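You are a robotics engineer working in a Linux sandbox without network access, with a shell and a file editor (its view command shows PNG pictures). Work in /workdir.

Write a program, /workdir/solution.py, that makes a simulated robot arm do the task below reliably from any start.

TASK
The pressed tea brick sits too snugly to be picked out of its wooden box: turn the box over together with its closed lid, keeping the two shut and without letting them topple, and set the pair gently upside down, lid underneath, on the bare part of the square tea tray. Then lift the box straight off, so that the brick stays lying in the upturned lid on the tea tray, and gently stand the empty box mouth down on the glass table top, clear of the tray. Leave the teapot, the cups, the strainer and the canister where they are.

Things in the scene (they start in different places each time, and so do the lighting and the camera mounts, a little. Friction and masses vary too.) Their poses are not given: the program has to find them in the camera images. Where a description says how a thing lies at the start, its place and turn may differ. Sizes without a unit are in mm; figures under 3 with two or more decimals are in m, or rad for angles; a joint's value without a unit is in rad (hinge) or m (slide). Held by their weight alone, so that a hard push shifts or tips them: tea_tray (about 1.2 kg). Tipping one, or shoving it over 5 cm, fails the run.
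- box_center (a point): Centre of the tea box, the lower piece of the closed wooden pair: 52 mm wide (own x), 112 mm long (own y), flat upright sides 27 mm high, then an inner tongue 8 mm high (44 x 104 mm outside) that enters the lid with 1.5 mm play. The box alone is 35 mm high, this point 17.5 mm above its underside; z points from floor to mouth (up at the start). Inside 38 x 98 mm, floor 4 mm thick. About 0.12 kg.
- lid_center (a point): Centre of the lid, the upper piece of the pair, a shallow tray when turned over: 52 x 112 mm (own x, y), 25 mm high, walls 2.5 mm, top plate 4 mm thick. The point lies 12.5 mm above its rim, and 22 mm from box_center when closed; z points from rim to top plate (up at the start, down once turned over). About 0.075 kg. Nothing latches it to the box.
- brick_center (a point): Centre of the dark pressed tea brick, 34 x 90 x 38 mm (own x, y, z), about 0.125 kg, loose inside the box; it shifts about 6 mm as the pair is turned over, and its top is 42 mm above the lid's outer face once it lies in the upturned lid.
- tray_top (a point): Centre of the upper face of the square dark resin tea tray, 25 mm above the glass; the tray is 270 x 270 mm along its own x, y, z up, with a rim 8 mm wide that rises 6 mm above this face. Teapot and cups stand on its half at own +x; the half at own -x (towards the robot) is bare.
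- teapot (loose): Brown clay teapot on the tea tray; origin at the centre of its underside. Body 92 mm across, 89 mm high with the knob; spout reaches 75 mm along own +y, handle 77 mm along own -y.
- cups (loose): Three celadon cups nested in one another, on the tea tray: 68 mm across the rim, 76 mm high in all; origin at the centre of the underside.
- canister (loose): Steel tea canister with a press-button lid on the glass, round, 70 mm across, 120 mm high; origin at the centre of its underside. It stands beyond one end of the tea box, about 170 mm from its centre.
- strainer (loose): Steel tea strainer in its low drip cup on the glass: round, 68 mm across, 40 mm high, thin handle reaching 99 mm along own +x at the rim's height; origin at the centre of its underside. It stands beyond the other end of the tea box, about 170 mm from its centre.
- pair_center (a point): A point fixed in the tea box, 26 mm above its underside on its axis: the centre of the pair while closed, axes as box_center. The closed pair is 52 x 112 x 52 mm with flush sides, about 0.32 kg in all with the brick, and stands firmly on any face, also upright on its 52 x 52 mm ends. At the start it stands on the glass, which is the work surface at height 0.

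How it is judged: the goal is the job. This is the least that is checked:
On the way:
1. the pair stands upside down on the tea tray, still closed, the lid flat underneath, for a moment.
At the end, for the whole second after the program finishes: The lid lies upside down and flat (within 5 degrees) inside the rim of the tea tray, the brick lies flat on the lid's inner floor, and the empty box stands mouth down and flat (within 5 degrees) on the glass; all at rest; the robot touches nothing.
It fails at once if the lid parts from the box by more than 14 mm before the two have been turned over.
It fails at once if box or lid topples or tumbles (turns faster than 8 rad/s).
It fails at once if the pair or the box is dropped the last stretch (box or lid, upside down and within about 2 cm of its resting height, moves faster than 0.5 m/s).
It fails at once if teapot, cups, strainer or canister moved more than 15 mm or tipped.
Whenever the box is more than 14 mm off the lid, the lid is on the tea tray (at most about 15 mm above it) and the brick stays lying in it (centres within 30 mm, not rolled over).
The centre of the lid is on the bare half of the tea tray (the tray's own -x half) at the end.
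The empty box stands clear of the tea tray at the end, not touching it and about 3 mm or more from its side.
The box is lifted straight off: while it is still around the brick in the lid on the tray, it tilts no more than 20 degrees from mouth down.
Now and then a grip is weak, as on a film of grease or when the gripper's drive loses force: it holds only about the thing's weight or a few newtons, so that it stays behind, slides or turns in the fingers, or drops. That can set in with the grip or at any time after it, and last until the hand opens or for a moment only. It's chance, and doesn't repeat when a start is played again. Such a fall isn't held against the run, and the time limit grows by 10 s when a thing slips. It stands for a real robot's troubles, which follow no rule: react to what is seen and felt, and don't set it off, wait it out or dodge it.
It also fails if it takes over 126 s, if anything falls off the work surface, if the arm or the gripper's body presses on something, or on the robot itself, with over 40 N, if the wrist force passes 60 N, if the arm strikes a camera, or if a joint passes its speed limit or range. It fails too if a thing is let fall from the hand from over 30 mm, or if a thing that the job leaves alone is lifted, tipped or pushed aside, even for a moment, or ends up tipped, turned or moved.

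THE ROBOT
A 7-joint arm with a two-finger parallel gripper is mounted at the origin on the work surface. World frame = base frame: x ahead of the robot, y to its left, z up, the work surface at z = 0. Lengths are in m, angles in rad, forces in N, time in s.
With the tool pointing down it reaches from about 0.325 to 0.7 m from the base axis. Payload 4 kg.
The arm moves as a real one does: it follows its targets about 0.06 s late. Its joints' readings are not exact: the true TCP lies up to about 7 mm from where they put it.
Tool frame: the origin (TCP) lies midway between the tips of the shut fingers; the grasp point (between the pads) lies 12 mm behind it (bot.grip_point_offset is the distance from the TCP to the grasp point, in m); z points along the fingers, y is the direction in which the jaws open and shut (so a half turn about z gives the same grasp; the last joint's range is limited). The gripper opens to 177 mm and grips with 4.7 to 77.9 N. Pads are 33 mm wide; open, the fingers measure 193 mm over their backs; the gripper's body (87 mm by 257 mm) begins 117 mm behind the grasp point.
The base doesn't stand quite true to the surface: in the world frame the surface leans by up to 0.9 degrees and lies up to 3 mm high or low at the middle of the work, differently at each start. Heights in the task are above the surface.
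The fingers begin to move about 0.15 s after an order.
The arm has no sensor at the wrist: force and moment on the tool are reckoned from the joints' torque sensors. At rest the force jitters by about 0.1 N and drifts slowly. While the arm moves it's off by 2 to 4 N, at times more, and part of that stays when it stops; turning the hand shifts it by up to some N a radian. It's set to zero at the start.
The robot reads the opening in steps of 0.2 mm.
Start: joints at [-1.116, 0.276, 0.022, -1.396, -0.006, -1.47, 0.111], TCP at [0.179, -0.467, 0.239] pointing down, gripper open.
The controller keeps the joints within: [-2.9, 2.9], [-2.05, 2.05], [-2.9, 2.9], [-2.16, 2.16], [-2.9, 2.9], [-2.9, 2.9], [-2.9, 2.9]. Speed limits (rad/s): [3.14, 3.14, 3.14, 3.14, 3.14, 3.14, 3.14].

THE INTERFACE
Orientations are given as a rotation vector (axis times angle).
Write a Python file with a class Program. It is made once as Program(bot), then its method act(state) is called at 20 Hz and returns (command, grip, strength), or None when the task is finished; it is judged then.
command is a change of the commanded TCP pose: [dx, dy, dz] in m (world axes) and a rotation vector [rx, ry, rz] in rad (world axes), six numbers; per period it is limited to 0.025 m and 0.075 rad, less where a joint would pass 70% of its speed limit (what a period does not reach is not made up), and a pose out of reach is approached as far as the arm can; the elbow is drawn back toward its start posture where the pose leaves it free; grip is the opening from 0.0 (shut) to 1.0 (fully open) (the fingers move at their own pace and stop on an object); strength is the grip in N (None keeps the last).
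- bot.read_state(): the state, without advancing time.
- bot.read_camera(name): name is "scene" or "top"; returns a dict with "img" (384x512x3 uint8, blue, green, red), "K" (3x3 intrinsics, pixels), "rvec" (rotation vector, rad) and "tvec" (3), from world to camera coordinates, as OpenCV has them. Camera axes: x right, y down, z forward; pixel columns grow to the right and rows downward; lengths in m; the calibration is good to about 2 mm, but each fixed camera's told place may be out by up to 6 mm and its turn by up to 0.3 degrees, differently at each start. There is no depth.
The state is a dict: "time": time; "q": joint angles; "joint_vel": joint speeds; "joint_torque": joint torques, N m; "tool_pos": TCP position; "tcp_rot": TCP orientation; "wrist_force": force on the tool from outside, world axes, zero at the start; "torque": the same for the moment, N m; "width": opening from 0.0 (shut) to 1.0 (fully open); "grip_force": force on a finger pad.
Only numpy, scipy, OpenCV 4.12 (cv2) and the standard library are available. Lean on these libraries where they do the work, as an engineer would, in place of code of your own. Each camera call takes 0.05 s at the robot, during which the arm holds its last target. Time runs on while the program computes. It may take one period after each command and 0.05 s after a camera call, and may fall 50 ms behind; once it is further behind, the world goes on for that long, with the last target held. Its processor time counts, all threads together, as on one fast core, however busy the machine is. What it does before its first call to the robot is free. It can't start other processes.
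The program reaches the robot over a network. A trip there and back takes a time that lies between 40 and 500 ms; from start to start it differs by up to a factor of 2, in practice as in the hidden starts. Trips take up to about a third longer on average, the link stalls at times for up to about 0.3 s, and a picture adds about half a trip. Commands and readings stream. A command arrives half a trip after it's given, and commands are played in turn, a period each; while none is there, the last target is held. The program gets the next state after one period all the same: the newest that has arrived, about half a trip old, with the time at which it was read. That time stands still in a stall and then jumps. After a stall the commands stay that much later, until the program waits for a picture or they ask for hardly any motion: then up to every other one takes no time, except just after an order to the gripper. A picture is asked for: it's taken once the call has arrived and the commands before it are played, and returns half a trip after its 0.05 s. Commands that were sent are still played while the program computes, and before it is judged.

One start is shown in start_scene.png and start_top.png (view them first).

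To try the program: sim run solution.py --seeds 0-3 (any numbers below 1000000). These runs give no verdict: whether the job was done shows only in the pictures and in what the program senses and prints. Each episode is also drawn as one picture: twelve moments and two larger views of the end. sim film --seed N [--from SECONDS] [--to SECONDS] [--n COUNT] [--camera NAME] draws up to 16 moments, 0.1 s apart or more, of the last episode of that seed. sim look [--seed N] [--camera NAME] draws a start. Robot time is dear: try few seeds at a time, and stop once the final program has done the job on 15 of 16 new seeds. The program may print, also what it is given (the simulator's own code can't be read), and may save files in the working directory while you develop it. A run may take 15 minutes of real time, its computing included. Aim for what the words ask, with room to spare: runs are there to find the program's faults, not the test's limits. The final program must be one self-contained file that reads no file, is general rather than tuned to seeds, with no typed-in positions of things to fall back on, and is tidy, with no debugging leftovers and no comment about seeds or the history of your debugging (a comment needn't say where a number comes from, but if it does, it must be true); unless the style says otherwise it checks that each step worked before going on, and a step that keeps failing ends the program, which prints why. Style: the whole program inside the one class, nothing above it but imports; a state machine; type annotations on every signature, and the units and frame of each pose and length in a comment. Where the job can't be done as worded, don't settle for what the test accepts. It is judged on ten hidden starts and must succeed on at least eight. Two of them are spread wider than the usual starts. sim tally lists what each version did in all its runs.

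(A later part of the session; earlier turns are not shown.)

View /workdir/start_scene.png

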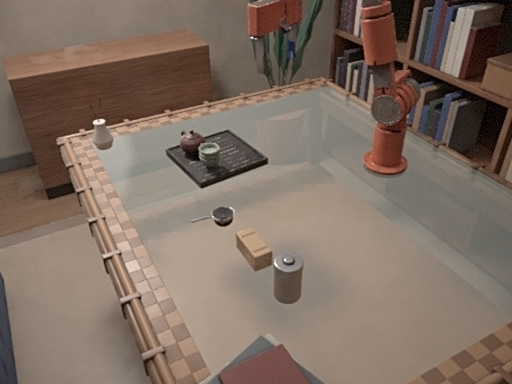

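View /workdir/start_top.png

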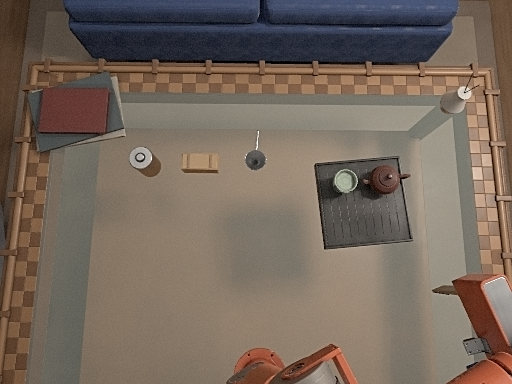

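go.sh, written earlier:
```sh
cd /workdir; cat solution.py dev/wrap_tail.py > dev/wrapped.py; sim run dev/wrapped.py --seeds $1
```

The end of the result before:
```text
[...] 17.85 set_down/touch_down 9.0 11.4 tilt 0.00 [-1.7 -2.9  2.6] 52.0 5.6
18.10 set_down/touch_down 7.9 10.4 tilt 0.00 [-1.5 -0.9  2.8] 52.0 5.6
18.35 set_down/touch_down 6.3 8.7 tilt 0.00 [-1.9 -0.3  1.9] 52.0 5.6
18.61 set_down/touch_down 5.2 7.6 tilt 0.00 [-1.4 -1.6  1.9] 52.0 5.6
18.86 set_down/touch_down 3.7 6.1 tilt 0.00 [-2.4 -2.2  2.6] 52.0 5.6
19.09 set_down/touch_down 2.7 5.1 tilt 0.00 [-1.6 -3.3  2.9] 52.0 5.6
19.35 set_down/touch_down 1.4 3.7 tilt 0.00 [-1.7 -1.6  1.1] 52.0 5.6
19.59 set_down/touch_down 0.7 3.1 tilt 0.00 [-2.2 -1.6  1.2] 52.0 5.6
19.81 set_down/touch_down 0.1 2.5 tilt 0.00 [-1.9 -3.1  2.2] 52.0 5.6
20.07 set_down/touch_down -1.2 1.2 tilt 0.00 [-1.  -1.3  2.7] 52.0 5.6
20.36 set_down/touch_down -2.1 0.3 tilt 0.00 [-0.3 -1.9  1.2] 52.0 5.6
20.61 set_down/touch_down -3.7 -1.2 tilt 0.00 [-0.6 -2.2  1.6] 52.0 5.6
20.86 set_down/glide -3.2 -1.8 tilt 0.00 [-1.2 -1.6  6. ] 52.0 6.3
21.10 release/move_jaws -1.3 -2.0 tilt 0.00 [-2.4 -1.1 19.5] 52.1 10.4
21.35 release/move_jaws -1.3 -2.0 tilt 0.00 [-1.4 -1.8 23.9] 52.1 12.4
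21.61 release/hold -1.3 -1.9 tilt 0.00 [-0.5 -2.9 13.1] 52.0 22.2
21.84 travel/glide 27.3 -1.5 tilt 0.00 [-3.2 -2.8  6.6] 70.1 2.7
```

```bash
cd /workdir && cat -n solution.py | sed -n 1,520p
```

```bash
cd /workdir && cat -n solution.py | sed -n 520,1000p; cat dev/ed.py dev/go.sh dev/ev.py dev/tr.py
```

```text
     1	from __future__ import annotations
     2	
     3	from collections import Counter
     4	from collections.abc import Generator
     5	from dataclasses import dataclass, replace
     6	from enum import Enum, auto
     7	from itertools import combinations, product
     8	from typing import Any
     9	
    10	import cv2
    11	import numpy as np
    12	from scipy.ndimage import map_coordinates, uniform_filter1d
    13	from scipy.optimize import least_squares
    14	from scipy.spatial.transform import Rotation
    15	from scipy.special import expit
    16	
    17	
    18	class Program:
    19	    """Turns a closed tea box over, sets it on the tea tray and lifts the box off the brick.
    20	
    21	    The pair is fetched to a free spot on the glass, rolled over its long axis in two quarter
    22	    turns, carried onto the tray and uncovered. After every handling the top camera shows where
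    23	    the wood lies and which face is up; that picks the next state, so a slip leads to a retry.
    24	
    25	    Lengths are in m, angles in rad, forces in N, times in s. Frames:
    26	      world  the robot's base frame.
    27	      table  world x and y, with z measured from the glass, whose world height is found by touch.
    28	      tool   origin at the TCP, z along the fingers, y along the jaws' travel.
    29	    A pose is [x, y, z, yaw, tilt] of the TCP. Yaw is the heading of the tool's x axis; tilt
    30	    leans the hand from upright toward that heading. A place is [x, y, heading of own x], world.
    31	    """
    32	
    33	    Command = tuple[np.ndarray, float, float]
    34	    Steps = Generator[Command, None, Any]
    35	
    36	    # Things: sizes along own x, y, z and heights, m.
    37	    PAIR = np.array([0.052, 0.112, 0.052])
    38	    BOX = np.array([0.052, 0.112, 0.035])
    39	    TRAY = np.array([0.270, 0.270, 0.031])
    40	    TRAY_FACE = 0.025  # table z of the tray's upper face
    41	    TRAY_RIM = 0.008  # width of its rim
    42	    LID_HEIGHT = 0.025
    43	    BRICK_TOP = 0.042  # above the upturned lid's outer face
    44	    # The lid's two dark bands and the box's dark floor panel: own y, half x, half y.
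    45	    MARKS = ((-0.034, 0.021, 0.004), (0.034, 0.021, 0.004), (0.0, 0.019, 0.049))
    46	    TALL = 0.120  # table z that teapot, cups, canister and strainer stay below
    47	    NEIGHBOUR_DISTANCE = 0.170  # from the pair's centre to canister and strainer, roughly
    48	
    49	    # Robot, m.
    50	    PERIOD = 0.05  # s
    51	    FULL_OPENING = 0.177
    52	    PAD_HALF_WIDTH = 0.0165
    53	    SHOULDER = np.array([0.0, 0.0, 0.234])  # world
    54	    UPPER_ARM, FOREARM, HAND = 0.449, 0.375, 0.389  # shoulder - elbow - wrist - TCP
    55	    REACH = (0.408, 0.805)  # usable distance from shoulder to wrist
    56	
    57	    # Handling, m unless noted.
    58	    HOVER = 0.165  # table z of the TCP on free moves
    59	    HOVER_REACH = 0.66  # largest distance from the base axis at that height
    60	    INNER_LANE = 0.377  # smallest distance from the base axis for a low carry
    61	    JAW_PLAY = 0.060  # open jaws are this much wider than the thing
    62	    SQUEEZE = 0.015  # closed jaws are sent this much narrower than the thing
    63	    SKIM = 0.010  # gap between a carried thing and the glass
    64	    MARGIN = 0.020  # sideways gap kept around other things
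    65	    TURN_TILT = np.pi / 4  # rad, hand's lean before and after a quarter turn
    66	    FIRM_GRIP = 40.0  # N, clamps box and lid alike
    67	    LIGHT_GRIP = 15.0  # N, lets the load slide before it can press hard on anything
    68	    CONTACT_FORCE = 6.5  # N
    69	    FREE_SPEED, LOADED_SPEED, NEAR_SPEED = 0.40, 0.16, 0.10  # m/s
    70	    FREE_TURN_RATE, LOADED_TURN_RATE = 1.25, 0.85  # rad/s
    71	    MAX_TRIES = 6  # per state
    72	
    73	    # Plan view: a grid over the glass, rows along world x, columns along world y, m.
    74	    CELL = 0.004
    75	    GRID = np.stack(np.meshgrid(np.arange(0.10, 0.84, CELL), np.arange(-0.64, 0.64, CELL),
    76	                                indexing="ij"), axis=-1)
    77	    SQUARE = np.array([[-1.0, -1.0], [1.0, -1.0], [1.0, 1.0], [-1.0, 1.0]])
    78	
    79	    class Phase(Enum):
    80	        SURVEY = auto()  # find everything and choose where to work
    81	        FETCH = auto()  # carry the pair to the turning spot
    82	        TURN = auto()  # roll it a quarter turn
    83	        SERVE = auto()  # carry it, upside down, onto the tray
    84	        UNCOVER = auto()  # lift the box off and stand it on the glass
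    85	        INSPECT = auto()  # look at the result and choose the next state
    86	        DONE = auto()
    87	
    88	    class Face(Enum):
    89	        LID = "lid up"
    90	        SIDE = "on its side"
    91	        FLOOR = "upside down"
    92	
    93	    class Slip(Exception):
    94	        """The hand does not hold the thing; the step can be tried again."""
    95	
    96	    class Failure(Exception):
    97	        """The job cannot go on."""
    98	
    99	    @dataclass
   100	    class View:
   101	        """A picture and its colour measures, each relative to the glass."""
   102	        image: np.ndarray  # smoothed blue, green, red
   103	        projection: np.ndarray  # 3 x 4, table frame (m) to pixels
   104	        eye: np.ndarray  # camera position, table frame, m
   105	        light: np.ndarray  # log brightness
   106	        yellow: np.ndarray  # log green / blue
   107	        red: np.ndarray  # log red / green
   108	
   109	        @property
   110	        def wood(self) -> np.ndarray:
   111	            """0 to 1: yellower than the glass, but not as red as the robot or the teapot."""
   112	            return (np.clip((self.yellow - 0.02) / 0.12, 0, 1)
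   113	                    * np.clip((0.38 - self.red) / 0.08, 0, 1))
   114	
   115	    @dataclass
   116	    class Block:
   117	        """The closed pair or the empty box, long axis level."""
   118	        place: np.ndarray  # [x, y, heading], world, m and rad
   119	        size: np.ndarray  # across, along, up, m
   120	        base: float  # table z of its underside, m
   121	        face: Program.Face
   122	
   123	    @dataclass
   124	    class Grasp:
   125	        """How the hand takes a block."""
   126	        pose: np.ndarray  # table frame, m and rad
   127	        span: float  # thickness between the pads, m
   128	        support: float  # table z of the surface that the fingertips find by touch, m
   129	
   130	    def __init__(self, bot: Any) -> None:
   131	        self.bot = bot
   132	        self.state: dict[str, Any] = {}
   133	        self.pose = np.zeros(5)  # last commanded pose, world
   134	        self.opening = self.FULL_OPENING  # commanded, m
   135	        self.strength = self.FIRM_GRIP  # commanded, N
   136	        self.span = 0.0  # thickness of what is being handled, m
   137	        self.holding = False
   138	        self.insecure = False  # the grip has weakened or the load has dragged since it was taken
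   139	        self.free_force = 0.0  # upward wrist force that was read with nothing touched, world, N
   140	        self.touches: list[np.ndarray] = []  # points of the glass that were touched, world, m
   141	        self.bias = np.zeros(2)  # arm's x, y minus the top camera's, world, m
   142	        self.released: np.ndarray | None = None  # pose at the last clean release, world
   143	        self.top: Program.View | None = None  # latest picture from above
   144	        self.heights = np.zeros(self.GRID.shape[:2])  # table z of what stands on each cell, m
   145	        self.blinds = self.heights.copy()  # the same for what can hide the pair from the side, m
   146	        self.tray = np.zeros(3)  # place of the tray
   147	        self.spot = np.zeros(3)  # place at which the pair is turned
   148	        self.lid: np.ndarray | None = None  # place of the lid once uncovering has begun
   149	        self.block: Program.Block | None = None
   150	        self.tries: Counter[Program.Phase] = Counter()
   151	        self.steps = self.run()
   152	
   153	    def act(self, state: dict[str, Any]) -> Program.Command | None:
   154	        self.state = state
   155	        return next(self.steps, None)
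   156	
   157	    # ------------------------------------------------------------------ state machine
   158	
   159	    def run(self) -> Program.Steps:
   160	        """Plays the states in turn; each one returns the state that follows it."""
   161	        handlers = {self.Phase.SURVEY: self.survey, self.Phase.FETCH: self.fetch,
   162	                    self.Phase.TURN: self.turn, self.Phase.SERVE: self.serve,
   163	                    self.Phase.UNCOVER: self.uncover, self.Phase.INSPECT: self.inspect}
   164	        phase = self.Phase.SURVEY
   165	        try:
   166	            while phase is not self.Phase.DONE:
   167	                self.tries[phase] += 1
   168	                if phase is not self.Phase.INSPECT and self.tries[phase] > self.MAX_TRIES:
   169	                    raise self.Failure(f"still not done after {self.MAX_TRIES} tries")
   170	                try:
   171	                    phase = yield from handlers[phase]()
   172	                except self.Slip as slip:
   173	                    self.report(f"{phase.name} slipped: {slip}")
   174	                    yield from self.release()
   175	                    self.released = None
   176	                    phase = self.Phase.INSPECT
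   177	            self.report("done: the brick lies in the lid on the tray, the box stands on the glass")
   178	        except self.Failure as failure:
   179	            self.report(f"stopped in {phase.name}: {failure}")
   180	
   181	    def report(self, text: str) -> None:
   182	        print(f"{self.state['time']:6.1f} s  {text}")
   183	
   184	    def survey(self) -> Program.Steps:
   185	        """Finds the pair, the tray and the things to avoid, and picks the turning spot."""
   186	        tool_x = Rotation.from_rotvec(self.state["tcp_rot"]).apply([1.0, 0.0, 0.0])
   187	        self.pose = np.r_[self.state["tool_pos"], np.arctan2(tool_x[1], tool_x[0]), 0.0]
   188	        self.top = self.take_view("top")
   189	        yield self.command(self.pose)
   190	        self.tray = self.find_tray(self.top)
   191	        self.block = self.find_block(self.top)
   192	        self.heights, self.blinds = self.map_heights(self.top)
   193	        self.spot = self.choose_turning_spot()
   194	        self.report(f"pair at {self.block.place.round(3)}, tray at {self.tray.round(3)}, "
   195	                    f"turning spot {self.spot.round(3)}")
   196	        return self.Phase.FETCH
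   197	
   198	    def fetch(self) -> Program.Steps:
   199	        """Carries the pair to the turning spot, by its sides so that the jaws centre it."""
   200	        yield from self.transfer([self.spot], 0.0, by_ends=False)
   201	        return self.Phase.INSPECT
   202	
   203	    def turn(self) -> Program.Steps:
   204	        """Takes the pair by its ends, leaning one way, and sets it down leaning the other."""
   205	        grasp = self.turning_grasp(self.block)
   206	        glass = yield from self.pick(grasp)
   207	        path = self.turning_path(self.block, grasp) + [0.0, 0.0, glass, 0.0, 0.0]
   208	        rests = path[:, 2] - self.SKIM  # world z, m; the pair stands only at either end
   209	        rests[1:-1] = np.nan
   210	        yield from self.carry(path, rests, self.glass_near(path[-1, :2])[1])
   211	        return self.Phase.INSPECT
   212	
   213	    def serve(self) -> Program.Steps:
   214	        """Carries the upturned pair to the middle of the tray's bare half."""
   215	        yield from self.transfer(self.serving_places(), self.TRAY_FACE, by_ends=True)
   216	        return self.Phase.INSPECT
   217	
   218	    def uncover(self) -> Program.Steps:
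   219	        """Takes the box alone, off the lid or from where it fell, to the nearest free glass."""
   220	        if self.block.size is self.PAIR:
   221	            self.lid = self.block.place if self.lid is None else self.lid
   222	            self.block = replace(self.block, size=self.BOX,
   223	                                 base=self.TRAY_FACE + self.PAIR[2] - self.BOX[2])
   224	        yield from self.transfer(self.parking_places(), 0.0, by_ends=True)
   225	        return self.Phase.INSPECT
   226	
   227	    def inspect(self) -> Program.Steps:
   228	        """Moves the arm out of the top camera's way and judges what the last step left."""
   229	        yield from self.travel(self.viewing_pose())
   230	        self.top = self.take_view("top")
   231	        yield self.command(self.pose)
   232	        self.block = block = self.find_block(self.top)
   233	        self.learn_bias(block)
   234	        name = "pair" if block.size is self.PAIR else "box"
   235	        self.report(f"{name} {block.face.value} at {block.place.round(3)}")
   236	
   237	        if block.size is self.BOX:
   238	            if self.tray_gap(block.place) < 0.012:  # m
   239	                return self.Phase.UNCOVER
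   240	            if not self.brick_in_lid(self.top):
   241	                raise self.Failure("the brick is not seen lying in the lid")
   242	            if block.face is not self.Face.FLOOR:
   243	                raise self.Failure("the empty box has fallen over")
   244	            return self.Phase.DONE
   245	        if self.lid is not None:
   246	            return self.Phase.UNCOVER
   247	        if block.face is self.Face.FLOOR:
   248	            return self.Phase.UNCOVER if self.on_bare_half(block.place) else self.Phase.SERVE
   249	        at_spot = np.linalg.norm(block.place[:2] - self.spot[:2]) < 0.04  # m
   250	        return self.Phase.TURN if at_spot and self.can_turn(block) else self.Phase.FETCH
   251	
   252	    # ------------------------------------------------------------------ handling
   253	
   254	    def transfer(self, places: list[np.ndarray], base: float, by_ends: bool) -> Program.Steps:
   255	        """Moves the block to the first usable place, where its underside is at table z base, m."""
   256	        grasp, goal, path = self.plan_transfer(self.block, places, base, by_ends)  # table frame
   257	        rests = self.resting_heights(self.block, grasp, path)
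   258	        rests[-1] = goal[2]
   259	        glass = yield from self.pick(grasp)
   260	        far_glass, doubt = self.glass_near(goal[:2])
   261	        glass = np.linspace(glass, far_glass, len(path))  # world z below each pose, m
   262	        path[:, 2] += glass
   263	        yield from self.glide(path[:1], self.NEAR_SPEED)
   264	        yield from self.carry(path, rests + glass, doubt)
   265	
   266	    def pick(self, grasp: Program.Grasp) -> Program.Steps:
   267	        """Grips the block and lifts it a little; returns the world z of the glass there, m."""
   268	        x, y, z, yaw, tilt = grasp.pose
< truncated 1 character >  269	        glass, doubt = self.glass_near(grasp.pose[:2])
   270	        tips = grasp.support + self.tip_drop(tilt)  # table z of the TCP when the tips touch
   271	        above = self.block.base + self.block.size[2] + self.tip_drop(tilt) + 0.025  # table z
   272	        self.span, self.opening = grasp.span, grasp.span + self.JAW_PLAY
   273	        yield from self.travel(np.array([x, y, glass + above, yaw, tilt]))
   274	        yield from self.settle()
   275	        self.free_force = self.state["wrist_force"][2]
   276	        touched = yield from self.touch_down(glass + tips, doubt)
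   277	        surprise, plausible = touched - tips - glass, doubt + 0.012  # m
   278	        if surprise > plausible:
   279	            raise self.Slip("the fingers met something on the way down")
   280	        if surprise > -plausible:  # otherwise the tips missed the tray's edge
   281	            glass += surprise
   282	            self.touches.append(np.array([x, y, glass]))
   283	        yield from self.glide([self.at_height(max(glass + z, touched + 0.002))], self.NEAR_SPEED)
   284	        yield from self.close_jaws()
   285	        yield from self.try_lift()
   286	        return glass
   287	
   288	    def try_lift(self) -> Program.Steps:
   289	        """Lifts the load too little to part box and lid, and checks that all of it came along."""
   290	        rest = self.pose[2]  # world z, m
   291	        before = self.take_view("scene") if self.block.size is self.PAIR else None
   292	        yield from self.glide([self.at_height(rest + self.SKIM)], 0.04)  # m/s
   293	        if before is None:
   294	            yield from self.settle()
   295	            behind = False
   296	        else:
   297	            yield from self.hold(0.1)
   298	            behind = self.stayed_behind(before, self.take_view("scene"))
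   299	        yield self.command(self.pose)
   300	        if behind or self.insecure:
   301	            yield from self.set_down(rest, 0.001)
   302	            raise self.Slip("the load did not rise with the hand" if behind else "the grip is weak")
   303	
   304	    def carry(self, path: np.ndarray, rests: np.ndarray, doubt: float) -> Program.Steps:
   305	        """Takes the load along world poses and sets it down; sooner if the grip turns insecure.
   306	
   307	        Rests: world z +- doubt, m, at which the load stands below each pose; NaN where it cannot.
   308	        """
   309	        for pose in self.timed(path, self.LOADED_SPEED, self.LOADED_TURN_RATE):
   310	            if self.insecure:
   311	                break
   312	            yield self.command(pose)
   313	        here = int(np.argmin(np.linalg.norm(path - self.pose, axis=1)))
   314	        stop = min(np.flatnonzero(np.isfinite(rests)), key=lambda index: abs(index - here))
   315	        if self.insecure:
   316	            onward = np.linspace(here, stop, abs(stop - here) + 1).round().astype(int)
   317	            yield from self.glide(path[onward], self.LOADED_SPEED, self.LOADED_TURN_RATE)
   318	        yield from self.set_down(rests[stop], doubt)
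   319	        if stop < len(path) - 1:
   320	            raise self.Slip("the grip gave way during the carry")
   321	
   322	    def close_jaws(self) -> Program.Steps:
   323	        """Closes the jaws on the block and checks their gap and force."""
   324	        self.strength = self.FIRM_GRIP if self.block.size is self.PAIR else self.LIGHT_GRIP
   325	        yield from self.move_jaws(self.span - self.SQUEEZE, 0.10)  # m/s
   326	        deadline = self.state["time"] + 1.5  # s
   327	        while self.state["grip_force"] < 0.95 * self.strength:
   328	            if self.state["time"] > deadline:
   329	                raise self.Slip(f"the grip reaches only {self.state['grip_force']:.1f} N")
   330	            yield self.command(self.pose)
   331	        if abs(self.gap() - self.span) > 0.006:  # m
   332	            raise self.Slip(f"the jaws stopped at {self.gap() * 1000:.0f} mm")
   333	        self.holding, self.insecure = True, False
   334	
   335	    def set_down(self, expected: float, doubt: float) -> Program.Steps:
   336	        """Lowers the load until it stands, expected at TCP world z +- doubt, m, and lets go.
   337	
   338	        The light grip lets a load that has sagged or turned slide back flat between the pads.
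   339	        """
   340	        yield from self.settle()
   341	        self.strength = self.LIGHT_GRIP
   342	        touched = yield from self.touch_down(expected, doubt)
   343	        yield from self.glide([self.at_height(touched + 0.0005)], self.NEAR_SPEED)
   344	        yield from self.release()
   345	        self.released = self.pose
   346	
   347	    def release(self) -> Program.Steps:
   348	        """Opens the jaws wide around the block."""
   349	        self.holding = False
   350	        yield from self.move_jaws(self.span + self.JAW_PLAY, 0.15)  # m/s
   351	        yield from self.hold(0.2)
   352	
   353	    def touch_down(self, expected: float, doubt: float) -> Program.Steps:
   354	        """Feels for a contact expected at TCP world z +- doubt, m; returns the z it was felt at.
   355	
   356	        Readings come late, so the command may only lead the last reading by a distance that the
   357	        arm's stiffness, which falls with reach, turns into a harmless force.
   358	        """
   359	        rest_force = min(self.state["wrist_force"][2], self.free_force + 3.0)  # N
   360	        lead = 0.016 * np.sum(self.wrists(self.pose)[0, :2] ** 2)  # m
   361	        start = min(expected + doubt, self.pose[2])
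   362	        yield from self.glide([self.at_height(start)], self.LOADED_SPEED)
   363	        while not self.in_contact(rest_force):
   364	            if self.pose[2] < expected - doubt - 0.04:  # m
   365	                raise self.Failure("no surface was felt below the hand")
   366	            slack = lead - (self.state["tool_pos"][2] - self.pose[2])
   367	            step = np.clip(slack, 0.00003, 0.0006)  # m
   368	            yield self.command(self.at_height(self.pose[2] - step))
   369	        return float(self.state["tool_pos"][2])
   370	
   371	    def in_contact(self, rest_force: float) -> bool:
   372	        """Whether the load, or else the fingertips, press down; rest_force is the wrist's, N."""
   373	        push = self.state["wrist_force"][2] - rest_force
   374	        if self.holding:
   375	            return push > self.CONTACT_FORCE
   376	        return push > 1.5 * self.CONTACT_FORCE or self.state["grip_force"] > 0.5
   377	
   378	    def glass_near(self, xy: np.ndarray) -> tuple[float, float]:
   379	        """World z of the glass at world xy and how far off that may be, m."""
   380	        if not self.touches:
   381	            return 0.0, 0.013
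   382	        distances = np.array([np.linalg.norm(point[:2] - xy) for point in self.touches])
   383	        latest_nearest = np.flatnonzero(distances < distances.min() + 0.02)[-1]
   384	        return self.touches[latest_nearest][2], 0.003 + 0.016 * distances[latest_nearest]
   385	
   386	    def learn_bias(self, block: Program.Block) -> None:
   387	        """The jaws centre what they release, which shows the camera's error along their travel."""
   388	        if self.released is not None and self.lid is None:
   389	            across = self.direction(self.released[3] + np.pi / 2)
   390	            error = across @ (self.released[:2] - block.place[:2])  # m
   391	            if abs(error) < 0.025:
   392	                for seen in (self.bias, self.tray, self.spot, block.place):
   393	                    seen[:2] += error * across
   394	        self.released = None
   395	
   396	    # ------------------------------------------------------------------ motion
   397	
   398	    def command(self, pose: np.ndarray) -> Program.Command:
   399	        """The step to a world pose. Watches the load too: raises Slip if the jaws have lost it."""
   400	        if self.holding:
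   401	            if self.gap() < self.span - 0.008:  # m
   402	                raise self.Slip("the jaws have closed on nothing")
   403	            if self.dragging():
   404	                self.insecure, self.strength = True, self.LIGHT_GRIP
   405	            self.insecure |= self.state["grip_force"] < 0.85 * self.strength
   406	        turn = self.rotation(pose) * self.rotation(self.pose).inv()
   407	        step = np.r_[pose[:3] - self.pose[:3], turn.as_rotvec()]
   408	        self.pose = pose
   409	        return step, min(self.opening / self.FULL_OPENING, 1.0), self.strength
   410	
   411	    def dragging(self) -> bool:
   412	        """Whether the load presses on something below it."""
   413	        return self.holding and self.state["wrist_force"][2] - self.free_force > 10.0  # N
   414	
   415	    def gap(self) -> float:
   416	        """Measured distance between the pads, m."""
   417	        return self.state["width"] * self.FULL_OPENING
   418	
   419	    def at_height(self, z: float) -> np.ndarray:
   420	        """The commanded pose moved to world z, m."""
   421	        return np.r_[self.pose[:2], z, self.pose[3:]]
   422	
   423	    def hold(self, seconds: float) -> Program.Steps:
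   424	        for _ in range(round(seconds / self.PERIOD)):
   425	            yield self.command(self.pose)
   426	
   427	    def move_jaws(self, opening: float, speed: float) -> Program.Steps:
   428	        """Takes the jaws to an opening, m, at speed, m/s."""
   429	        count = int(abs(opening - self.opening) / speed / self.PERIOD) + 2
   430	        for step in np.linspace(self.opening, opening, count)[1:]:
   431	            self.opening = float(step)
   432	            yield self.command(self.pose)
   433	
   434	    def timed(self, poses: list[np.ndarray] | np.ndarray, speed: float,
   435	              turn_rate: float) -> np.ndarray:
   436	        """One world pose per period through the given ones; speed in m/s, turn_rate in rad/s."""
   437	        path = np.vstack([self.pose, poses])
   438	        legs, wrists = np.diff(path, axis=0), self.wrists(path)
   439	        last_joint = path[:, 3] - np.arctan2(wrists[:, 1], wrists[:, 0])  # roughly, rad
   440	        durations = np.max([np.linalg.norm(legs[:, :3], axis=1) / speed,
   441	                            np.linalg.norm(legs[:, 3:], axis=1) / turn_rate,
   442	                            np.linalg.norm(np.diff(wrists, axis=0), axis=1) / 0.65,  # m/s
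   443	                            np.abs(np.diff(last_joint)) / 1.4], axis=0)  # rad/s
   444	        times = np.r_[0.0, np.cumsum(durations)]
   445	        ramp = 3 if times[-1] > 0.3 else 1  # periods of easing on either side of a corner
   446	        ticks = np.arange(1 - ramp, np.ceil(times[-1] / self.PERIOD) + ramp + 1) * self.PERIOD
   447	        samples = np.column_stack([np.interp(ticks, times, column) for column in path.T])
   448	        return uniform_filter1d(samples, 2 * ramp + 1, axis=0, mode="nearest")
   449	
   450	    def glide(self, poses: list[np.ndarray] | np.ndarray, speed: float,
   451	              turn_rate: float = FREE_TURN_RATE) -> Program.Steps:
   452	        """Follows world poses with rounded corners; speed in m/s, turn_rate in rad/s."""
   453	        for pose in self.timed(poses, speed, turn_rate):
   454	            yield self.command(pose)
   455	
   456	    def settle(self) -> Program.Steps:
   457	        """Waits until the arm is at the commanded pose, making up what it did not reach."""
   458	        tolerance = np.repeat([0.0012, 0.005], 3)  # m and rad
   459	        started = resting_since = self.state["time"]
   460	        resting_error = np.zeros(6)
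   461	        while True:
   462	            turn = self.rotation(self.pose) * Rotation.from_rotvec(self.state["tcp_rot"]).inv()
   463	            error = np.r_[self.pose[:3] - self.state["tool_pos"], turn.as_rotvec()]  # world
   464	            now = self.state["time"]
   465	            if np.all(np.abs(error) < tolerance) or self.dragging():
   466	                return
   467	            if now - started > 6.0:
   468	                raise self.Failure("the arm does not reach its target")
   469	            if np.any(np.abs(error - resting_error) > tolerance):
   470	                resting_since, resting_error = now, error
   471	            elif now - resting_since > 0.6:
   472	                for _ in range(6):
   473	                    yield error / 6, *self.command(self.pose)[1:]
   474	                resting_since = self.state["time"] + 0.6
   475	            yield self.command(self.pose)
   476	
   477	    def travel(self, goal: np.ndarray) -> Program.Steps:
   478	        """Takes the empty hand up, over everything and down to a world pose."""
   479	        hover = self.glass_near(goal[:2])[0] + self.HOVER  # world z, m
   480	        clear = self.at_height(max(self.pose[2], hover - 0.06))  # fingers above the block, world
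   481	        ends = np.array([self.pose, goal])
   482	        ends[:, 2] = np.maximum(ends[:, 2], hover)
   483	        ends[:, :2] *= np.minimum(1.0, self.HOVER_REACH / np.hypot(*ends[:, :2].T))[:, None]
   484	        yield from self.glide([clear, *self.arc(*ends), goal], self.FREE_SPEED)
   485	
   486	    # ------------------------------------------------------------------ geometry
   487	
   488	    @staticmethod
   489	    def direction(heading: float) -> np.ndarray:
   490	        return np.array([np.cos(heading), np.sin(heading)])
   491	
   492	    @staticmethod
   493	    def azimuth(point: np.ndarray) -> float:
   494	        """Heading of a world point from the robot's base, rad."""
   495	        return float(np.arctan2(point[1], point[0]))
   496	
   497	    @staticmethod
   498	    def rotation(poses: np.ndarray) -> Rotation:
   499	        """Tool to world, for one pose or rows of them."""
   500	        flip = np.full_like(poses[..., 3], np.pi)
   501	        return Rotation.from_euler("ZYX", np.stack([poses[..., 3], poses[..., 4], flip], axis=-1))
   502	
   503	    @staticmethod
   504	    def axes(heading: float) -> np.ndarray:
   505	        """Rows: a thing's own x, y and z in the world frame."""
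   506	        return Rotation.from_euler("z", heading).as_matrix().T
   507	
   508	    @staticmethod
   509	    def lattice(xs: Any, ys: Any, zs: Any) -> np.ndarray:
   510	        return np.stack(np.meshgrid(xs, ys, zs), axis=-1).reshape(-1, 3)
   511	
   512	    @staticmethod
   513	    def nearest_twin(heading: float, reference: float) -> float:
   514	        """The heading or its half turn, whichever is closer to the reference, rad."""
   515	        return reference + (heading - reference + np.pi / 2) % np.pi - np.pi / 2
   516	
   517	    def to_own(self, place: np.ndarray, xy: np.ndarray) -> np.ndarray:
   518	        """World xy points in the own frame of a thing at place, m."""
   519	        return (xy - place[:2]) @ self.axes(place[2])[:2, :2].T
   520
```

```text
   520	
   521	    def corners(self, place: np.ndarray, size: np.ndarray, base: float) -> np.ndarray:
   522	        """Corners of a cuboid whose underside is at table z base; table frame, m."""
   523	        own = self.lattice([-0.5, 0.5], [-0.5, 0.5], [0.0, 1.0]) * size
   524	        return own @ self.axes(place[2]) + [place[0], place[1], base]
   525	
   526	    def tip_drop(self, tilt: float) -> float:
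   527	        """How far the fingers' lowest corner is below the TCP, m."""
   528	        return self.PAD_HALF_WIDTH * abs(np.sin(tilt))
   529	
   530	    def arc(self, start: np.ndarray, end: np.ndarray, via: float | None = None) -> np.ndarray:
   531	        """Poses around the base from start to end, most of the way at radius via, m, if given."""
   532	        radii = np.array([np.hypot(*start[:2]), np.hypot(*end[:2])])
   533	        azimuths = np.array([self.azimuth(start), self.azimuth(end)])
   534	        if via is not None:
   535	            radii = np.insert(radii, 1, [via, via])
   536	            azimuths = np.interp([0.0, 0.15, 0.85, 1.0], [0, 1], azimuths)
   537	        way = np.r_[0.0, np.cumsum(np.hypot(np.diff(radii), radii[1:] * np.diff(azimuths)) + 1e-6)]
   538	        poses = np.linspace(start, end, 41)
   539	        along = np.linspace(0.0, way[-1], len(poses))
   540	        poses[:, :2] = (np.interp(along, way, radii)
   541	                        * self.direction(np.interp(along, way, azimuths))).T
   542	        return poses
   543	
   544	    def wrists(self, poses: np.ndarray) -> np.ndarray:
   545	        """Wrist centres for one or more poses, in the poses' frame, m."""
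   546	        poses = np.atleast_2d(poses)
   547	        return poses[:, :3] - self.rotation(poses).apply([0.0, 0.0, self.HAND])
   548	
   549	    def reachable(self, poses: np.ndarray) -> bool:
   550	        distance = np.linalg.norm(self.wrists(poses) - self.SHOULDER, axis=1)
   551	        return bool(self.REACH[0] < distance.min() and distance.max() < self.REACH[1])
   552	
   553	    def hand_points(self, opening: float) -> np.ndarray:
   554	        """Points on the fingers, the body and its camera (on either side); tool frame, m."""
   555	        sides = np.outer([-1, 1], [opening / 2, opening / 2 + 0.010]).ravel()
   556	        fingers = self.lattice([-self.PAD_HALF_WIDTH, self.PAD_HALF_WIDTH], sides,
   557	                               np.linspace(0.0, -0.10, 6))
   558	        body = self.lattice([-0.044, 0.0, 0.044], np.linspace(-0.129, 0.129, 11),
   559	                            [-0.122, -0.16, -0.20])
   560	        camera = self.lattice([-0.10, -0.07, 0.07, 0.10], [-0.02, 0.02], [-0.15, -0.20])
   561	        return np.vstack([fingers, body, camera])
   562	
   563	    def placed(self, poses: np.ndarray, points: np.ndarray) -> np.ndarray:
   564	        """Tool-frame points for each of the poses, in the poses' frame, m."""
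   565	        poses = np.atleast_2d(poses)
   566	        return points @ self.rotation(poses).inv().as_matrix() + poses[:, None, :3]
   567	
   568	    def ground(self, points: np.ndarray, heights: np.ndarray) -> np.ndarray:
   569	        """Table z of what stands below world points according to a height map, m."""
   570	        cells = (points[..., :2] - self.bias - self.GRID[0, 0]) / self.CELL
   571	        return map_coordinates(heights, np.moveaxis(cells, -1, 0), order=0, mode="nearest")
   572	
   573	    def hand_is_free(self, poses: np.ndarray, span: float, heights: np.ndarray) -> bool:
   574	        """Whether the open hand can stand at table poses, not counting the tray's bare half."""
   575	        points = self.placed(poses, self.hand_points(span + self.JAW_PLAY))
   576	        ground = self.ground(points, heights)
   577	        return self.reachable(poses) and bool(np.all((points[..., 2] > ground)
   578	                                                     | (ground <= self.TRAY[2])))
   579	
   580	    # ------------------------------------------------------------------ planning
   581	
   582	    def tray_gap(self, place: np.ndarray) -> float:
   583	        """Gap between the tray's side and a block at place, negative if they overlap, m."""
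   584	        own = self.to_own(self.tray, self.corners(place, self.PAIR, 0.0)[:, :2])
   585	        return float(max(*own.min(axis=0), *-own.max(axis=0)) - self.TRAY[0] / 2)
   586	
   587	    def on_bare_half(self, place: np.ndarray) -> bool:
   588	        """Whether a block at place stands well inside the rim, centred on the bare half."""
   589	        own = self.to_own(self.tray, self.corners(place, self.PAIR, 0.0)[:, :2])
   590	        return bool(np.abs(own).max() < self.TRAY[0] / 2 - self.TRAY_RIM - 0.005
   591	                    and own[:, 0].mean() < -0.025)
   592	
   593	    def serving_places(self) -> list[np.ndarray]:
   594	        """The middle of the tray's bare half, then places beside it; long axis along own y."""
   595	        inset = (self.TRAY[0] / 2 - self.TRAY_RIM) / 2  # m
   596	        own = [[-inset, 0.0, 0.0], [0.015 - inset, 0.02, 0.0], [0.015 - inset, -0.02, 0.0]]  # m
   597	        return list(self.tray + own @ self.axes(self.tray[2]))
   598	
   599	    def parking_places(self) -> list[np.ndarray]:
   600	        """Places for the empty box on the glass, well clear of the tray, nearest first."""
   601	        places = [np.r_[xy, self.block.place[2]] for xy in self.GRID[::5, ::5].reshape(-1, 2)
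   602	                  if np.hypot(*xy) < self.HOVER_REACH and abs(xy[1]) < 0.45]  # world, m
   603	        return sorted((place for place in places if self.tray_gap(place) > 0.035),  # m
   604	                      key=lambda place: np.linalg.norm(place - self.block.place))
   605	
   606	    def surface_under(self, points: np.ndarray) -> float:
   607	        """Table z of the highest of glass, tray face and tray rim at or near world points, m."""
   608	        inside = self.TRAY[0] / 2 - np.abs(self.to_own(self.tray, points[:, :2])).max(axis=1)
   609	        if inside.min() > self.TRAY_RIM + 0.008:
   610	            return self.TRAY_FACE
   611	        return self.TRAY[2] if inside.max() > -0.008 else 0.0
   612	
   613	    def with_lid(self) -> np.ndarray:
   614	        """The height map with the lid and brick on it, once they have been left on the tray."""
   615	        if self.lid is None:
   616	            return self.heights
   617	        own = self.to_own(self.lid, self.GRID + self.bias)
   618	        covered = np.all(np.abs(own) < self.PAIR[:2] / 2 + 0.008, axis=-1)
   619	        return np.maximum(self.heights, covered * (self.TRAY_FACE + self.BRICK_TOP))
   620	
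   621	    def make_grasp(self, block: Program.Block, yaw: float, tilt: float, span: float,
   622	                   clearance: float) -> Program.Grasp:
   623	        """Aims the fingers at the block's middle, tips a clearance, m, above its underside."""
   624	        rise = clearance + self.tip_drop(tilt)  # TCP above the underside, m
   625	        xy = block.place[:2] - self.direction(yaw) * np.tan(tilt) * (block.size[2] / 2 - rise)
   626	        pose = np.r_[xy, block.base + rise, yaw, tilt]
   627	        tips = self.lattice([-self.PAD_HALF_WIDTH, self.PAD_HALF_WIDTH],
   628	                            np.array([-0.5, 0.5]) * (span + self.JAW_PLAY + 0.01), [0.0])
   629	        return self.Grasp(pose, span, self.surface_under(self.placed(pose, tips)[0]))
   630	
   631	    def choose_yaw(self, heading: float, xy: np.ndarray, current: float) -> float:
   632	        """The heading or its half turn, rad: near the current yaw, in the last joint's range."""
   633	        yaw = self.nearest_twin(heading, current)
   634	        outward = self.azimuth(xy)
   635	        return yaw if abs(yaw - outward) < 1.9 else self.nearest_twin(yaw, outward)
   636	
   637	    def turning_grasp(self, block: Program.Block) -> Program.Grasp:
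   638	        """By the ends, leaning clockwise about the base, so that every turn rolls the same way."""
   639	        yaw = self.choose_yaw(block.place[2], block.place, self.pose[3])
   640	        tilt = -self.TURN_TILT * np.sign(np.sin(yaw - self.azimuth(block.place)))
   641	        return self.make_grasp(block, yaw, tilt, block.size[1], clearance=0.008)  # m
   642	
   643	    def turning_path(self, block: Program.Block, grasp: Program.Grasp) -> np.ndarray:
   644	        """Table poses that roll the pair a quarter turn, its lowest edge skimming the glass."""
   645	        half, tilt = block.size[2] / 2, grasp.pose[4]
   646	        depth = (half - grasp.pose[2]) / np.cos(tilt)  # from the pair's centre to the TCP, m
   647	        roll = np.linspace(0.0, np.pi / 2, 19)
   648	        poses = np.tile(np.r_[block.place[:2], 0.0, grasp.pose[3:]], (len(roll), 1))
   649	        poses[:, 2] = half * (np.cos(roll) + np.sin(roll)) + self.SKIM
   650	        poses[:, 4] = tilt - np.sign(tilt) * roll
   651	        poses[:, :3] += self.rotation(poses).apply([0.0, 0.0, depth])
   652	        return poses
   653	
   654	    def can_turn(self, block: Program.Block) -> bool:
   655	        """Whether the hand can roll the block where it lies, with the tray out of its way too."""
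   656	        grasp = self.turning_grasp(block)
   657	        poses = self.turning_path(block, grasp)[::3] - [0.0, 0.0, self.SKIM, 0.0, 0.0]
   658	        points = self.placed(poses, self.hand_points(grasp.span + self.JAW_PLAY))
   659	        free = np.all(points[..., 2] > self.ground(points, self.heights))
   660	        skew = np.cos(block.place[2] - self.azimuth(block.place))  # uses up the last joint's range
   661	        return bool(free and abs(skew) < 0.15) and self.reachable(poses)
   662	
   663	    def choose_turning_spot(self) -> np.ndarray:
   664	        """A place with room to turn the pair, long axis toward the base, with short low carries."""
   665	        def detour(place: np.ndarray) -> float:
   666	            return sum(np.linalg.norm(place[:2] - other[:2])
   667	                       for other in (self.block.place, self.serving_places()[0]))
   668	
   669	        places = [np.r_[radius * self.direction(azimuth), azimuth + np.pi / 2]  # world, m and rad
   670	                  for radius in (0.39, 0.43) for azimuth in np.radians(np.arange(-66, 67, 6))]
   671	        best, best_risk = None, np.inf
   672	        for place in sorted(places, key=detour):
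   673	            if detour(place) > best_risk:
   674	                break
   675	            if not all(self.can_turn(replace(self.block, place=place + [*shift, 0.0]))
   676	                       for shift in 0.015 * self.SQUARE):  # it may end up this far off, m
   677	                continue
   678	            there = replace(self.block, place=place)
   679	            risk = (self.risk(self.plan_transfer(self.block, [place], 0.0, False)[2])
   680	                    + self.risk(self.plan_transfer(there, self.serving_places(),
   681	                                                   self.TRAY_FACE, True)[2]))
   682	            if risk < best_risk:
   683	                best, best_risk = place, risk
   684	        if best is None:
   685	            raise self.Failure("there is no room on the glass to turn the pair")
   686	        return best
   687	
   688	    @staticmethod
   689	    def risk(path: np.ndarray) -> float:
   690	        """Length of a carry along table poses, m, its high stretches counted several times."""
   691	        lengths = np.linalg.norm(np.diff(path[:, :3], axis=0), axis=1)
   692	        return float(lengths @ (1 + (path[1:, 2] / 0.06) ** 2))
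   693	
   694	    def plan_transfer(self, block: Program.Block, places: list[np.ndarray], base: float,
   695	                      by_ends: bool) -> tuple[Program.Grasp, np.ndarray, np.ndarray]:
   696	        """Grasp, final table pose and carrying path to the first usable one of the places."""
   697	        on_lid = block.size is self.BOX and block.base > self.TRAY[2]
   698	        clearance = 0.005 if block.size is self.PAIR else 0.014  # tips above the underside, m
   699	        heights = self.heights if on_lid else self.with_lid()
   700	        for ends in (by_ends, not by_ends):
   701	            yaw = self.choose_yaw(block.place[2] + (0.0 if ends else np.pi / 2), block.place,
   702	                                  self.pose[3])
   703	            for tilt in (0.0, 0.15, -0.15, 0.3, -0.3):  # rad; a lean extends the reach
   704	                grasp = self.make_grasp(block, yaw, tilt, block.size[int(ends)], clearance)
   705	                if (grasp.support > block.base + 0.008
   706	                        or not self.hand_is_free(grasp.pose, grasp.span, heights)):
   707	                    continue
   708	                for place in places:
   709	                    if base == 0.0 and self.ground(self.corners(place, block.size, 0.0),
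   710	                                                   heights).any():
   711	                        continue
   712	                    end_yaw = self.choose_yaw(place[2] + yaw - block.place[2], place, yaw)
   713	                    end = self.make_grasp(replace(block, place=place, base=base), end_yaw, tilt,
   714	                                          grasp.span, clearance)
   715	                    if end.support == base and self.hand_is_free(end.pose, end.span, heights):
   716	                        return grasp, end.pose, self.carrying_path(block, grasp, end.pose)
   717	        raise self.Failure("no grasp is free and within reach")
   718	
   719	    def load_points(self, block: Program.Block, grasp: Program.Grasp) -> np.ndarray:
   720	        """Points on the underside of the held block; tool frame, m."""
   721	        own = self.lattice(np.linspace(-0.5, 0.5, 3), np.linspace(-0.5, 0.5, 6), [0.0]) * block.size
   722	        underside = own @ self.axes(block.place[2]) + [*block.place[:2], block.base]
   723	        return self.rotation(grasp.pose).inv().apply(underside - grasp.pose[:3])
   724	
   725	    def resting_heights(self, block: Program.Block, grasp: Program.Grasp,
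   726	                        path: np.ndarray) -> np.ndarray:
   727	        """Table z of the TCP with the block on the glass below each pose, m; NaN if not free."""
   728	        poses = path.copy()
   729	        poses[:, 2] = grasp.pose[2] - block.base
   730	        points = self.placed(poses, np.vstack([self.load_points(block, grasp),
   731	                                               self.hand_points(grasp.span + self.JAW_PLAY)]))
   732	        ground = self.ground(points, self.with_lid())
   733	        return np.where(np.all((ground == 0) | (points[..., 2] > ground), axis=1),
   734	                        poses[:, 2], np.nan)
   735	
   736	    def carrying_path(self, block: Program.Block, grasp: Program.Grasp,
   737	                      goal: np.ndarray) -> np.ndarray:
   738	        """Table poses from above the grasp to above the goal, as low as the things below allow."""
< truncated lines 220-297 >
...: Program.View, measure: np.ndarray, z: float) -> np.ndarray:
   817	        """A measure resampled on the grid at table z, m."""
   818	        x, y = self.GRID[0, 0]
   819	        to_pixels = view.projection @ [[0, self.CELL, x], [self.CELL, 0, y], [0, 0, z], [0, 0, 1]]
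   820	        return cv2.warpPerspective(measure, to_pixels, self.GRID.shape[1::-1],
   821	                                   flags=cv2.INTER_LINEAR | cv2.WARP_INVERSE_MAP)
   822	
   823	    def outline(self, view: Program.View, corners: np.ndarray, grow: int) -> np.ndarray:
   824	        """Image mask of the solid with these table corners, m, grown by some pixels."""
   825	        hull = cv2.convexHull(np.round(self.pixels(view, corners)).astype(np.int32))
   826	        mask = cv2.fillConvexPoly(np.zeros(view.light.shape, np.uint8), hull, 1)
   827	        return cv2.dilate(mask, np.ones((2 * grow + 1, 2 * grow + 1), np.uint8))
   828	
   829	    def match_rectangle(self, plan: np.ndarray, size: np.ndarray,
   830	                        headings: np.ndarray) -> tuple[np.ndarray, float]:
   831	        """Place at which a rectangle stands out most from its surroundings, and by how much."""
   832	        reach = int(np.hypot(*size[:2]) / 2 / self.CELL) + 6
   833	        offsets = np.moveaxis(np.mgrid[-reach:reach + 1, -reach:reach + 1], 0, -1) * self.CELL
   834	        best, best_score = np.zeros(3), -np.inf
   835	        for heading in headings:
   836	            own = self.to_own(np.array([0.0, 0.0, heading]), offsets)
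   837	            outside = np.max(np.abs(own) - size[:2] / 2, axis=-1)  # m
   838	            core, ring = outside < 0, (outside > 0.006) & (outside < 0.02)
   839	            kernel = (core / core.sum() - ring / ring.sum()).astype(np.float32)
   840	            scores = cv2.filter2D(plan, -1, kernel, borderType=cv2.BORDER_REPLICATE)
   841	            _, score, _, (column, row) = cv2.minMaxLoc(scores)
   842	            if score > best_score:
   843	                best, best_score = np.r_[self.GRID[row, column], heading], score
   844	        return best, best_score
   845	
   846	    def coverage(self, view: Program.View, quad: np.ndarray, pixels: np.ndarray) -> np.ndarray:
   847	        """Share of each pixel that a table-frame quadrilateral, m, covers."""
   848	        vertices = self.pixels(view, quad)
   849	        edges = np.roll(vertices, -1, axis=0) - vertices
   850	        normals = edges[:, ::-1] * [1, -1] / np.linalg.norm(edges, axis=1, keepdims=True)
   851	        normals *= np.sign(np.sum((vertices.mean(axis=0) - vertices) * normals))
   852	        inside = expit((pixels @ normals.T - np.sum(vertices * normals, axis=1)) / 0.3)
   853	        return np.clip(inside[:, :2] + inside[:, 2:] - 1, 0, 1).prod(axis=1)
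   854	
   855	    def fit_cuboid(self, view: Program.View, place: np.ndarray, size: np.ndarray,
   856	                   base: float) -> np.ndarray:
   857	        """Refines a block's place by matching a shaded cuboid, underside at table z base, m."""
   858	        rows, columns = np.nonzero(self.outline(view, self.corners(place, size, base), 4))
   859	        pixels = np.c_[columns, rows].astype(float)
   860	        slopes = np.c_[np.ones(len(pixels)), (pixels - pixels.mean(axis=0)) / 20]
   861	        colours = view.image[rows, columns] @ [[1 / 3, -2, 0], [1 / 3, 2, -2], [1 / 3, 0, 2]]
   862	        side_x, side_y = np.sign(self.to_own(place, view.eye[:2]))
   863	        u, v = self.SQUARE.T
   864	        top = np.c_[u, v, np.ones(4)]
   865	        faces = [face * size / 2 for face in  # own frame, m
   866	                 (top, np.c_[np.full(4, side_x), u, v], np.c_[u, np.full(4, side_y), v])]
   867	        marks = [top * [dx, dy, size[2] / 2] + [0.0, y, 0.0] for y, dx, dy in self.MARKS]
   868	
   869	        def mismatch(guess: np.ndarray) -> np.ndarray:
   870	            axes, centre = self.axes(guess[2]), [guess[0], guess[1], base + size[2] / 2]
   871	            shares = [self.coverage(view, quad @ axes + centre, pixels) for quad in faces + marks]
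   872	            background = 1 - sum(shares[:len(faces)])
   873	            design = np.column_stack([shares[0][:, None] * slopes, *shares[1:],
   874	                                      background[:, None] * slopes])
   875	            shades = np.linalg.solve(design.T @ design + 1e-3 * np.eye(design.shape[1]),
   876	                                     design.T @ colours)
   877	            return (design @ shades - colours).ravel()
   878	
   879	        return least_squares(mismatch, place, x_scale=[0.001, 0.001, 0.02], loss="soft_l1",
   880	                             f_scale=6, xtol=1e-4, ftol=1e-4, max_nfev=15).x
   881	
   882	    def read_face(self, view: Program.View, place: np.ndarray, z: float) -> Program.Face:
   883	        """Which face lies on top at table z, m, from contrasts too fine for shadows to mimic.
   884	
   885	        The lid has two dark bands, the box's floor a light frame, and a side shows the seam.
   886	        """
   887	        def light(xs: Any, ys: Any) -> np.ndarray:
   888	            """Log brightness at own xs (columns) and ys (rows), given in mm."""
   889	            points = self.lattice(xs, ys, [0.0]) / 1000 @ self.axes(place[2]) + [*place[:2], z]
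   890	            samples = map_coordinates(view.light, self.pixels(view, points).T[::-1], order=1)
   891	            return samples.reshape(len(ys), len(xs))
   892	
   893	        across, along = np.arange(-14, 15, 2), np.arange(-44, 45, 2)  # own frame, mm
   894	        bands = min(light(across, end * np.array([25, 34, 43])).mean(axis=1) @ [0.5, -1.0, 0.5]
   895	                    for end in (-1, 1))
   896	        frame = np.mean([np.median(step) for side in (-1, 1) for step in (
   897	            light([side * 22.5], along) - light([side * 13], along),
   898	            light(across, [side * 52.5]) - light(across, [side * 43]))])
   899	        profile = light(np.arange(-12, 13), along).mean(axis=0)
   900	        seam = np.max((profile[:-14] + profile[14:]) / 2 - profile[7:-7])
   901	        if bands > 0.075:
   902	            return self.Face.LID
   903	        return self.Face.FLOOR if frame - seam > 0.045 else self.Face.SIDE
   904	
   905	    def find_block(self, view: Program.View) -> Program.Block:
   906	        """The pair, or the box once it has left the lid, and the face that it shows on top."""
   907	        level = 0.045  # table z at which the outline is first sought, m
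   908	        place, score = self.match_rectangle(self.plan_view(view, view.wood, level), self.PAIR,
   909	                                            np.radians(np.arange(-90, 90, 10)))
   910	        if score < 0.5:
   911	            raise self.Failure("the wooden box is not in sight")
   912	        apart = (self.lid is not None
   913	                 and np.linalg.norm(place[:2] + self.bias - self.lid[:2]) > 0.028)  # m
   914	        size = self.BOX if apart else self.PAIR
   915	        on_tray = np.abs(self.to_own(self.tray, place[:2] + self.bias)).max() < self.TRAY[0] / 2
   916	        base = self.TRAY_FACE if on_tray else 0.0
   917	        place[:2] += (view.eye[:2] - place[:2]) * (base + 0.75 * size[2] - level) / view.eye[2]
   918	        for _ in range(2):
   919	            place = self.fit_cuboid(view, place, size, base)
   920	        face = self.read_face(view, place, base + size[2])
   921	        return self.Block(place + [*self.bias, 0.0], size, base, face)
   922	
   923	    def find_tray(self, view: Program.View) -> np.ndarray:
   924	        """Place of the tray, its own +x toward the half that holds teapot and cups."""
   925	        dark = np.clip((-view.light - 0.1) / 0.4, 0, 1)
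   926	        plan = self.plan_view(view, dark, self.TRAY_FACE)
   927	        place, _ = self.match_rectangle(plan, self.TRAY, np.radians(np.arange(-45, 45, 6)))
   928	        finer = place[2] + np.radians(np.arange(-3, 4))
   929	        place, score = self.match_rectangle(plan, self.TRAY, finer)
   930	        if score < 0.35:
   931	            raise self.Failure("the tea tray is not in sight")
   932	        own = self.to_own(place, self.GRID)
   933	        inside = np.abs(own).max(axis=-1) < 0.115  # tray frame, m
   934	        hues = np.stack([self.plan_view(view, hue, 0.07)[inside]  # at the pot's height, table z, m
   935	                         for hue in (view.yellow, view.red)])
   936	        coloured = np.linalg.norm(hues - np.median(hues, axis=1, keepdims=True), axis=0) > 0.07
   937	        if coloured.mean() < 0.05:
   938	            raise self.Failure("teapot and cups are not seen on the tray")
   939	        quarters = np.round(self.azimuth(own[inside][coloured].mean(axis=0)) / (np.pi / 2))
   940	        return place + [0.0, 0.0, quarters * np.pi / 2]
   941	
   942	    def map_heights(self, view: Program.View) -> tuple[np.ndarray, np.ndarray]:
   943	        """Table z on each grid cell, m: of all that is to be avoided, and of the tall things."""
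   944	        own = self.to_own(self.tray, self.GRID)
   945	        heights = self.TRAY[2] * (np.abs(own).max(axis=-1) < self.TRAY[0] / 2)
   946	        # The tray's +x half with room for an overhanging spout or handle; tray frame, m.
   947	        tea_set = np.all(np.abs(own - [0.075, 0.0]) < [0.065, 0.155], axis=-1)
   948	
   949	        edges = np.hypot(cv2.Sobel(view.light, -1, 1, 0), cv2.Sobel(view.light, -1, 0, 1)) > 0.45
   950	        edges &= self.outline(view, self.corners(self.tray, self.TRAY, 0.0), 3) == 0
   951	        own = self.to_own(self.block.place, self.GRID)
   952	        seen = ((self.plan_view(view, edges.astype(np.float32), 0.0) > 0.5)
   953	                & (np.linalg.norm(own, axis=-1) > 0.09))  # not the pair itself, m
   954	        warm = self.plan_view(view, view.wood, 0.0)  # the canister's side mirrors warm colours
   955	        distances = [np.linalg.norm(own - [0.0, end * self.NEIGHBOUR_DISTANCE], axis=-1)
   956	                     for end in (-1, 1)]  # of each cell from where a neighbour is expected, m
   957	        strainer, canister = sorted(distances, key=lambda distance: warm[distance < 0.055].sum())
   958	        tall = self.TALL * (tea_set | seen & (canister < 0.12))
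   959	        heights = np.max([heights, tall, self.TALL * (seen & (strainer < 0.12))], axis=0)
   960	
   961	        width = 2 * round(self.MARGIN / self.CELL) + 1
   962	        margin = cv2.getStructuringElement(cv2.MORPH_ELLIPSE, (width, width))
   963	        return cv2.dilate(heights, margin), cv2.dilate(tall, margin)
   964	
   965	    def stayed_behind(self, before: Program.View, after: Program.View) -> bool:
   966	        """Whether the pair's lower edge is seen not to have followed the first small lift.
   967	
   968	        False also when the edge is hidden; the pad force and the next inspection then have to tell.
   969	        """
   970	        corners = self.corners(self.block.place, self.PAIR, self.block.base)
   971	        region = self.outline(before, corners, 7)
   972	        edge = np.vstack([np.linspace(a, b, 25) for a, b in combinations(corners[::2], 2)])
   973	        sight = np.linspace(edge, before.eye, 150)[:30]  # table frame, m
   974	        hidden = np.any(self.ground(sight, self.blinds) > sight[..., 2] + 0.001, axis=0)
   975	        for column in self.pixels(before, edge[hidden])[:, 0].astype(int):
   976	            region[:, column - 2:column + 4] = 0
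   977	        lowest = []  # of the wood in each column, pixels from the picture's foot
   978	        for view in (before, after):
   979	            wood = cv2.resize(view.wood * region, None, fx=1, fy=4) > 0.5
   980	            foot = np.argmax(wood[::-1], axis=0) / 4
   981	            lowest.append(np.where(wood.sum(axis=0) > 24, foot, np.nan))
   982	        rises = (lowest[1] - lowest[0])[np.isfinite(lowest[1] - lowest[0])]
   983	        rows = self.pixels(before, corners[0] + np.outer([0, 1], [0.0, 0.0, self.SKIM]))[:, 1]
   984	        return len(rises) >= 8 and np.percentile(rises, 70) < 0.4 * (rows[0] - rows[1])
   985	
   986	    def brick_in_lid(self, view: Program.View) -> bool:
   987	        """Whether the dark brick is seen where the lid was left, with wood around it."""
   988	        place = self.lid - [*self.bias, 0.0]
   989	        middle = np.array([0.022, 0.075, 0.0])  # of the brick's top, own frame, m
   990	        brick = self.outline(view, self.corners(place, middle,
   991	                                                self.TRAY_FACE + self.BRICK_TOP), 0) > 0
   992	        lid = self.outline(view, self.corners(place, np.r_[self.PAIR[:2], self.LID_HEIGHT],
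   993	                                              self.TRAY_FACE), 0) > 0
   994	        frame = np.percentile(view.yellow[lid & ~brick], 70) - np.median(view.yellow[brick])
   995	        return view.wood[brick].mean() < 0.3 and frame > 0.04
import re
class Ed:
    def __init__(s): s.s=open('/workdir/solution.py').read()
    def sub(s,name,new):
        m=re.search(r'    def '+name+r'\(.*?(?=\n    (?:def |@|# ---)|\Z)',s.s,re.S); s.s=s.s[:m.start()]+new.strip('\n')+'\n'+s.s[m.end():]
    def rep(s,a,b):
        assert s.s.count(a)==1,(s.s.count(a),a); s.s=s.s.replace(a,b)
    def save(s): open('/workdir/solution.py','w').write(s.s)
cd /workdir; cat solution.py dev/wrap_tail.py > dev/wrapped.py; sim run dev/wrapped.py --seeds $1
import pickle,sys,glob,itertools,numpy as np
for f in sorted(glob.glob('/workdir/dev/logs/*.pkl'))[-int(sys.argv[1]):]:
    log,_=pickle.load(open(f,'rb')); print(f[-12:],'end %.1f'%log[-1][0]['time'])
    def weak(l):
        st,o,p,n=l
        return o is not None and abs(st['width']*177-(o[1]*177+15))<3 and 'close_jaws' not in n and 'release' not in n and not n.endswith('pick/glide') and 'travel' not in n and st['grip_force']<o[2]*.93 and not n.endswith('pick/touch_down')
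    for k,g in itertools.groupby(log,key=weak):
        g=list(g)
        if k: print('   weak %.1f-%.1f'%(g[0][0]['time'],g[-1][0]['time']),g[0][3],'gf',[round(l[0]['grip_force'],1) for l in g[::max(1,len(g)//6)]])
    d=[]
    for k,g in itertools.groupby(log,key=lambda l:l[3]):
        g=list(g)
        if k.endswith('pick/touch_down'): d.append('| tip %.1f'%(g[-1][0]['tool_pos'][2]*1e3))
        if k.endswith('close_jaws'): d.append('hold %.1f'%(g[-1][2][2]*1e3))
        if k.endswith('set_down/touch_down'): d.append('set %.1f'%(g[-1][0]['tool_pos'][2]*1e3))
    print('  ',' '.join(d))
import pickle,numpy as np,sys,glob
np.set_printoptions(precision=1,suppress=True,linewidth=200)
log,_=pickle.load(open(glob.glob('/workdir/dev/logs/*'+sys.argv[1]+'.pkl')[0],'rb'))
for st,o,p,n in log[::int(sys.argv[4]) if len(sys.argv)>4 else 1]:
    if float(sys.argv[2])<st['time']<float(sys.argv[3]): print('%.2f'%st['time'],'/'.join(n.split('/')[-2:]),'%.1f %.1f'%(p[2]*1e3,st['tool_pos'][2]*1e3),'tilt %.2f'%p[4],st['wrist_force'],'%.1f %.1f'%(st['width']*177,st['grip_force']))
```

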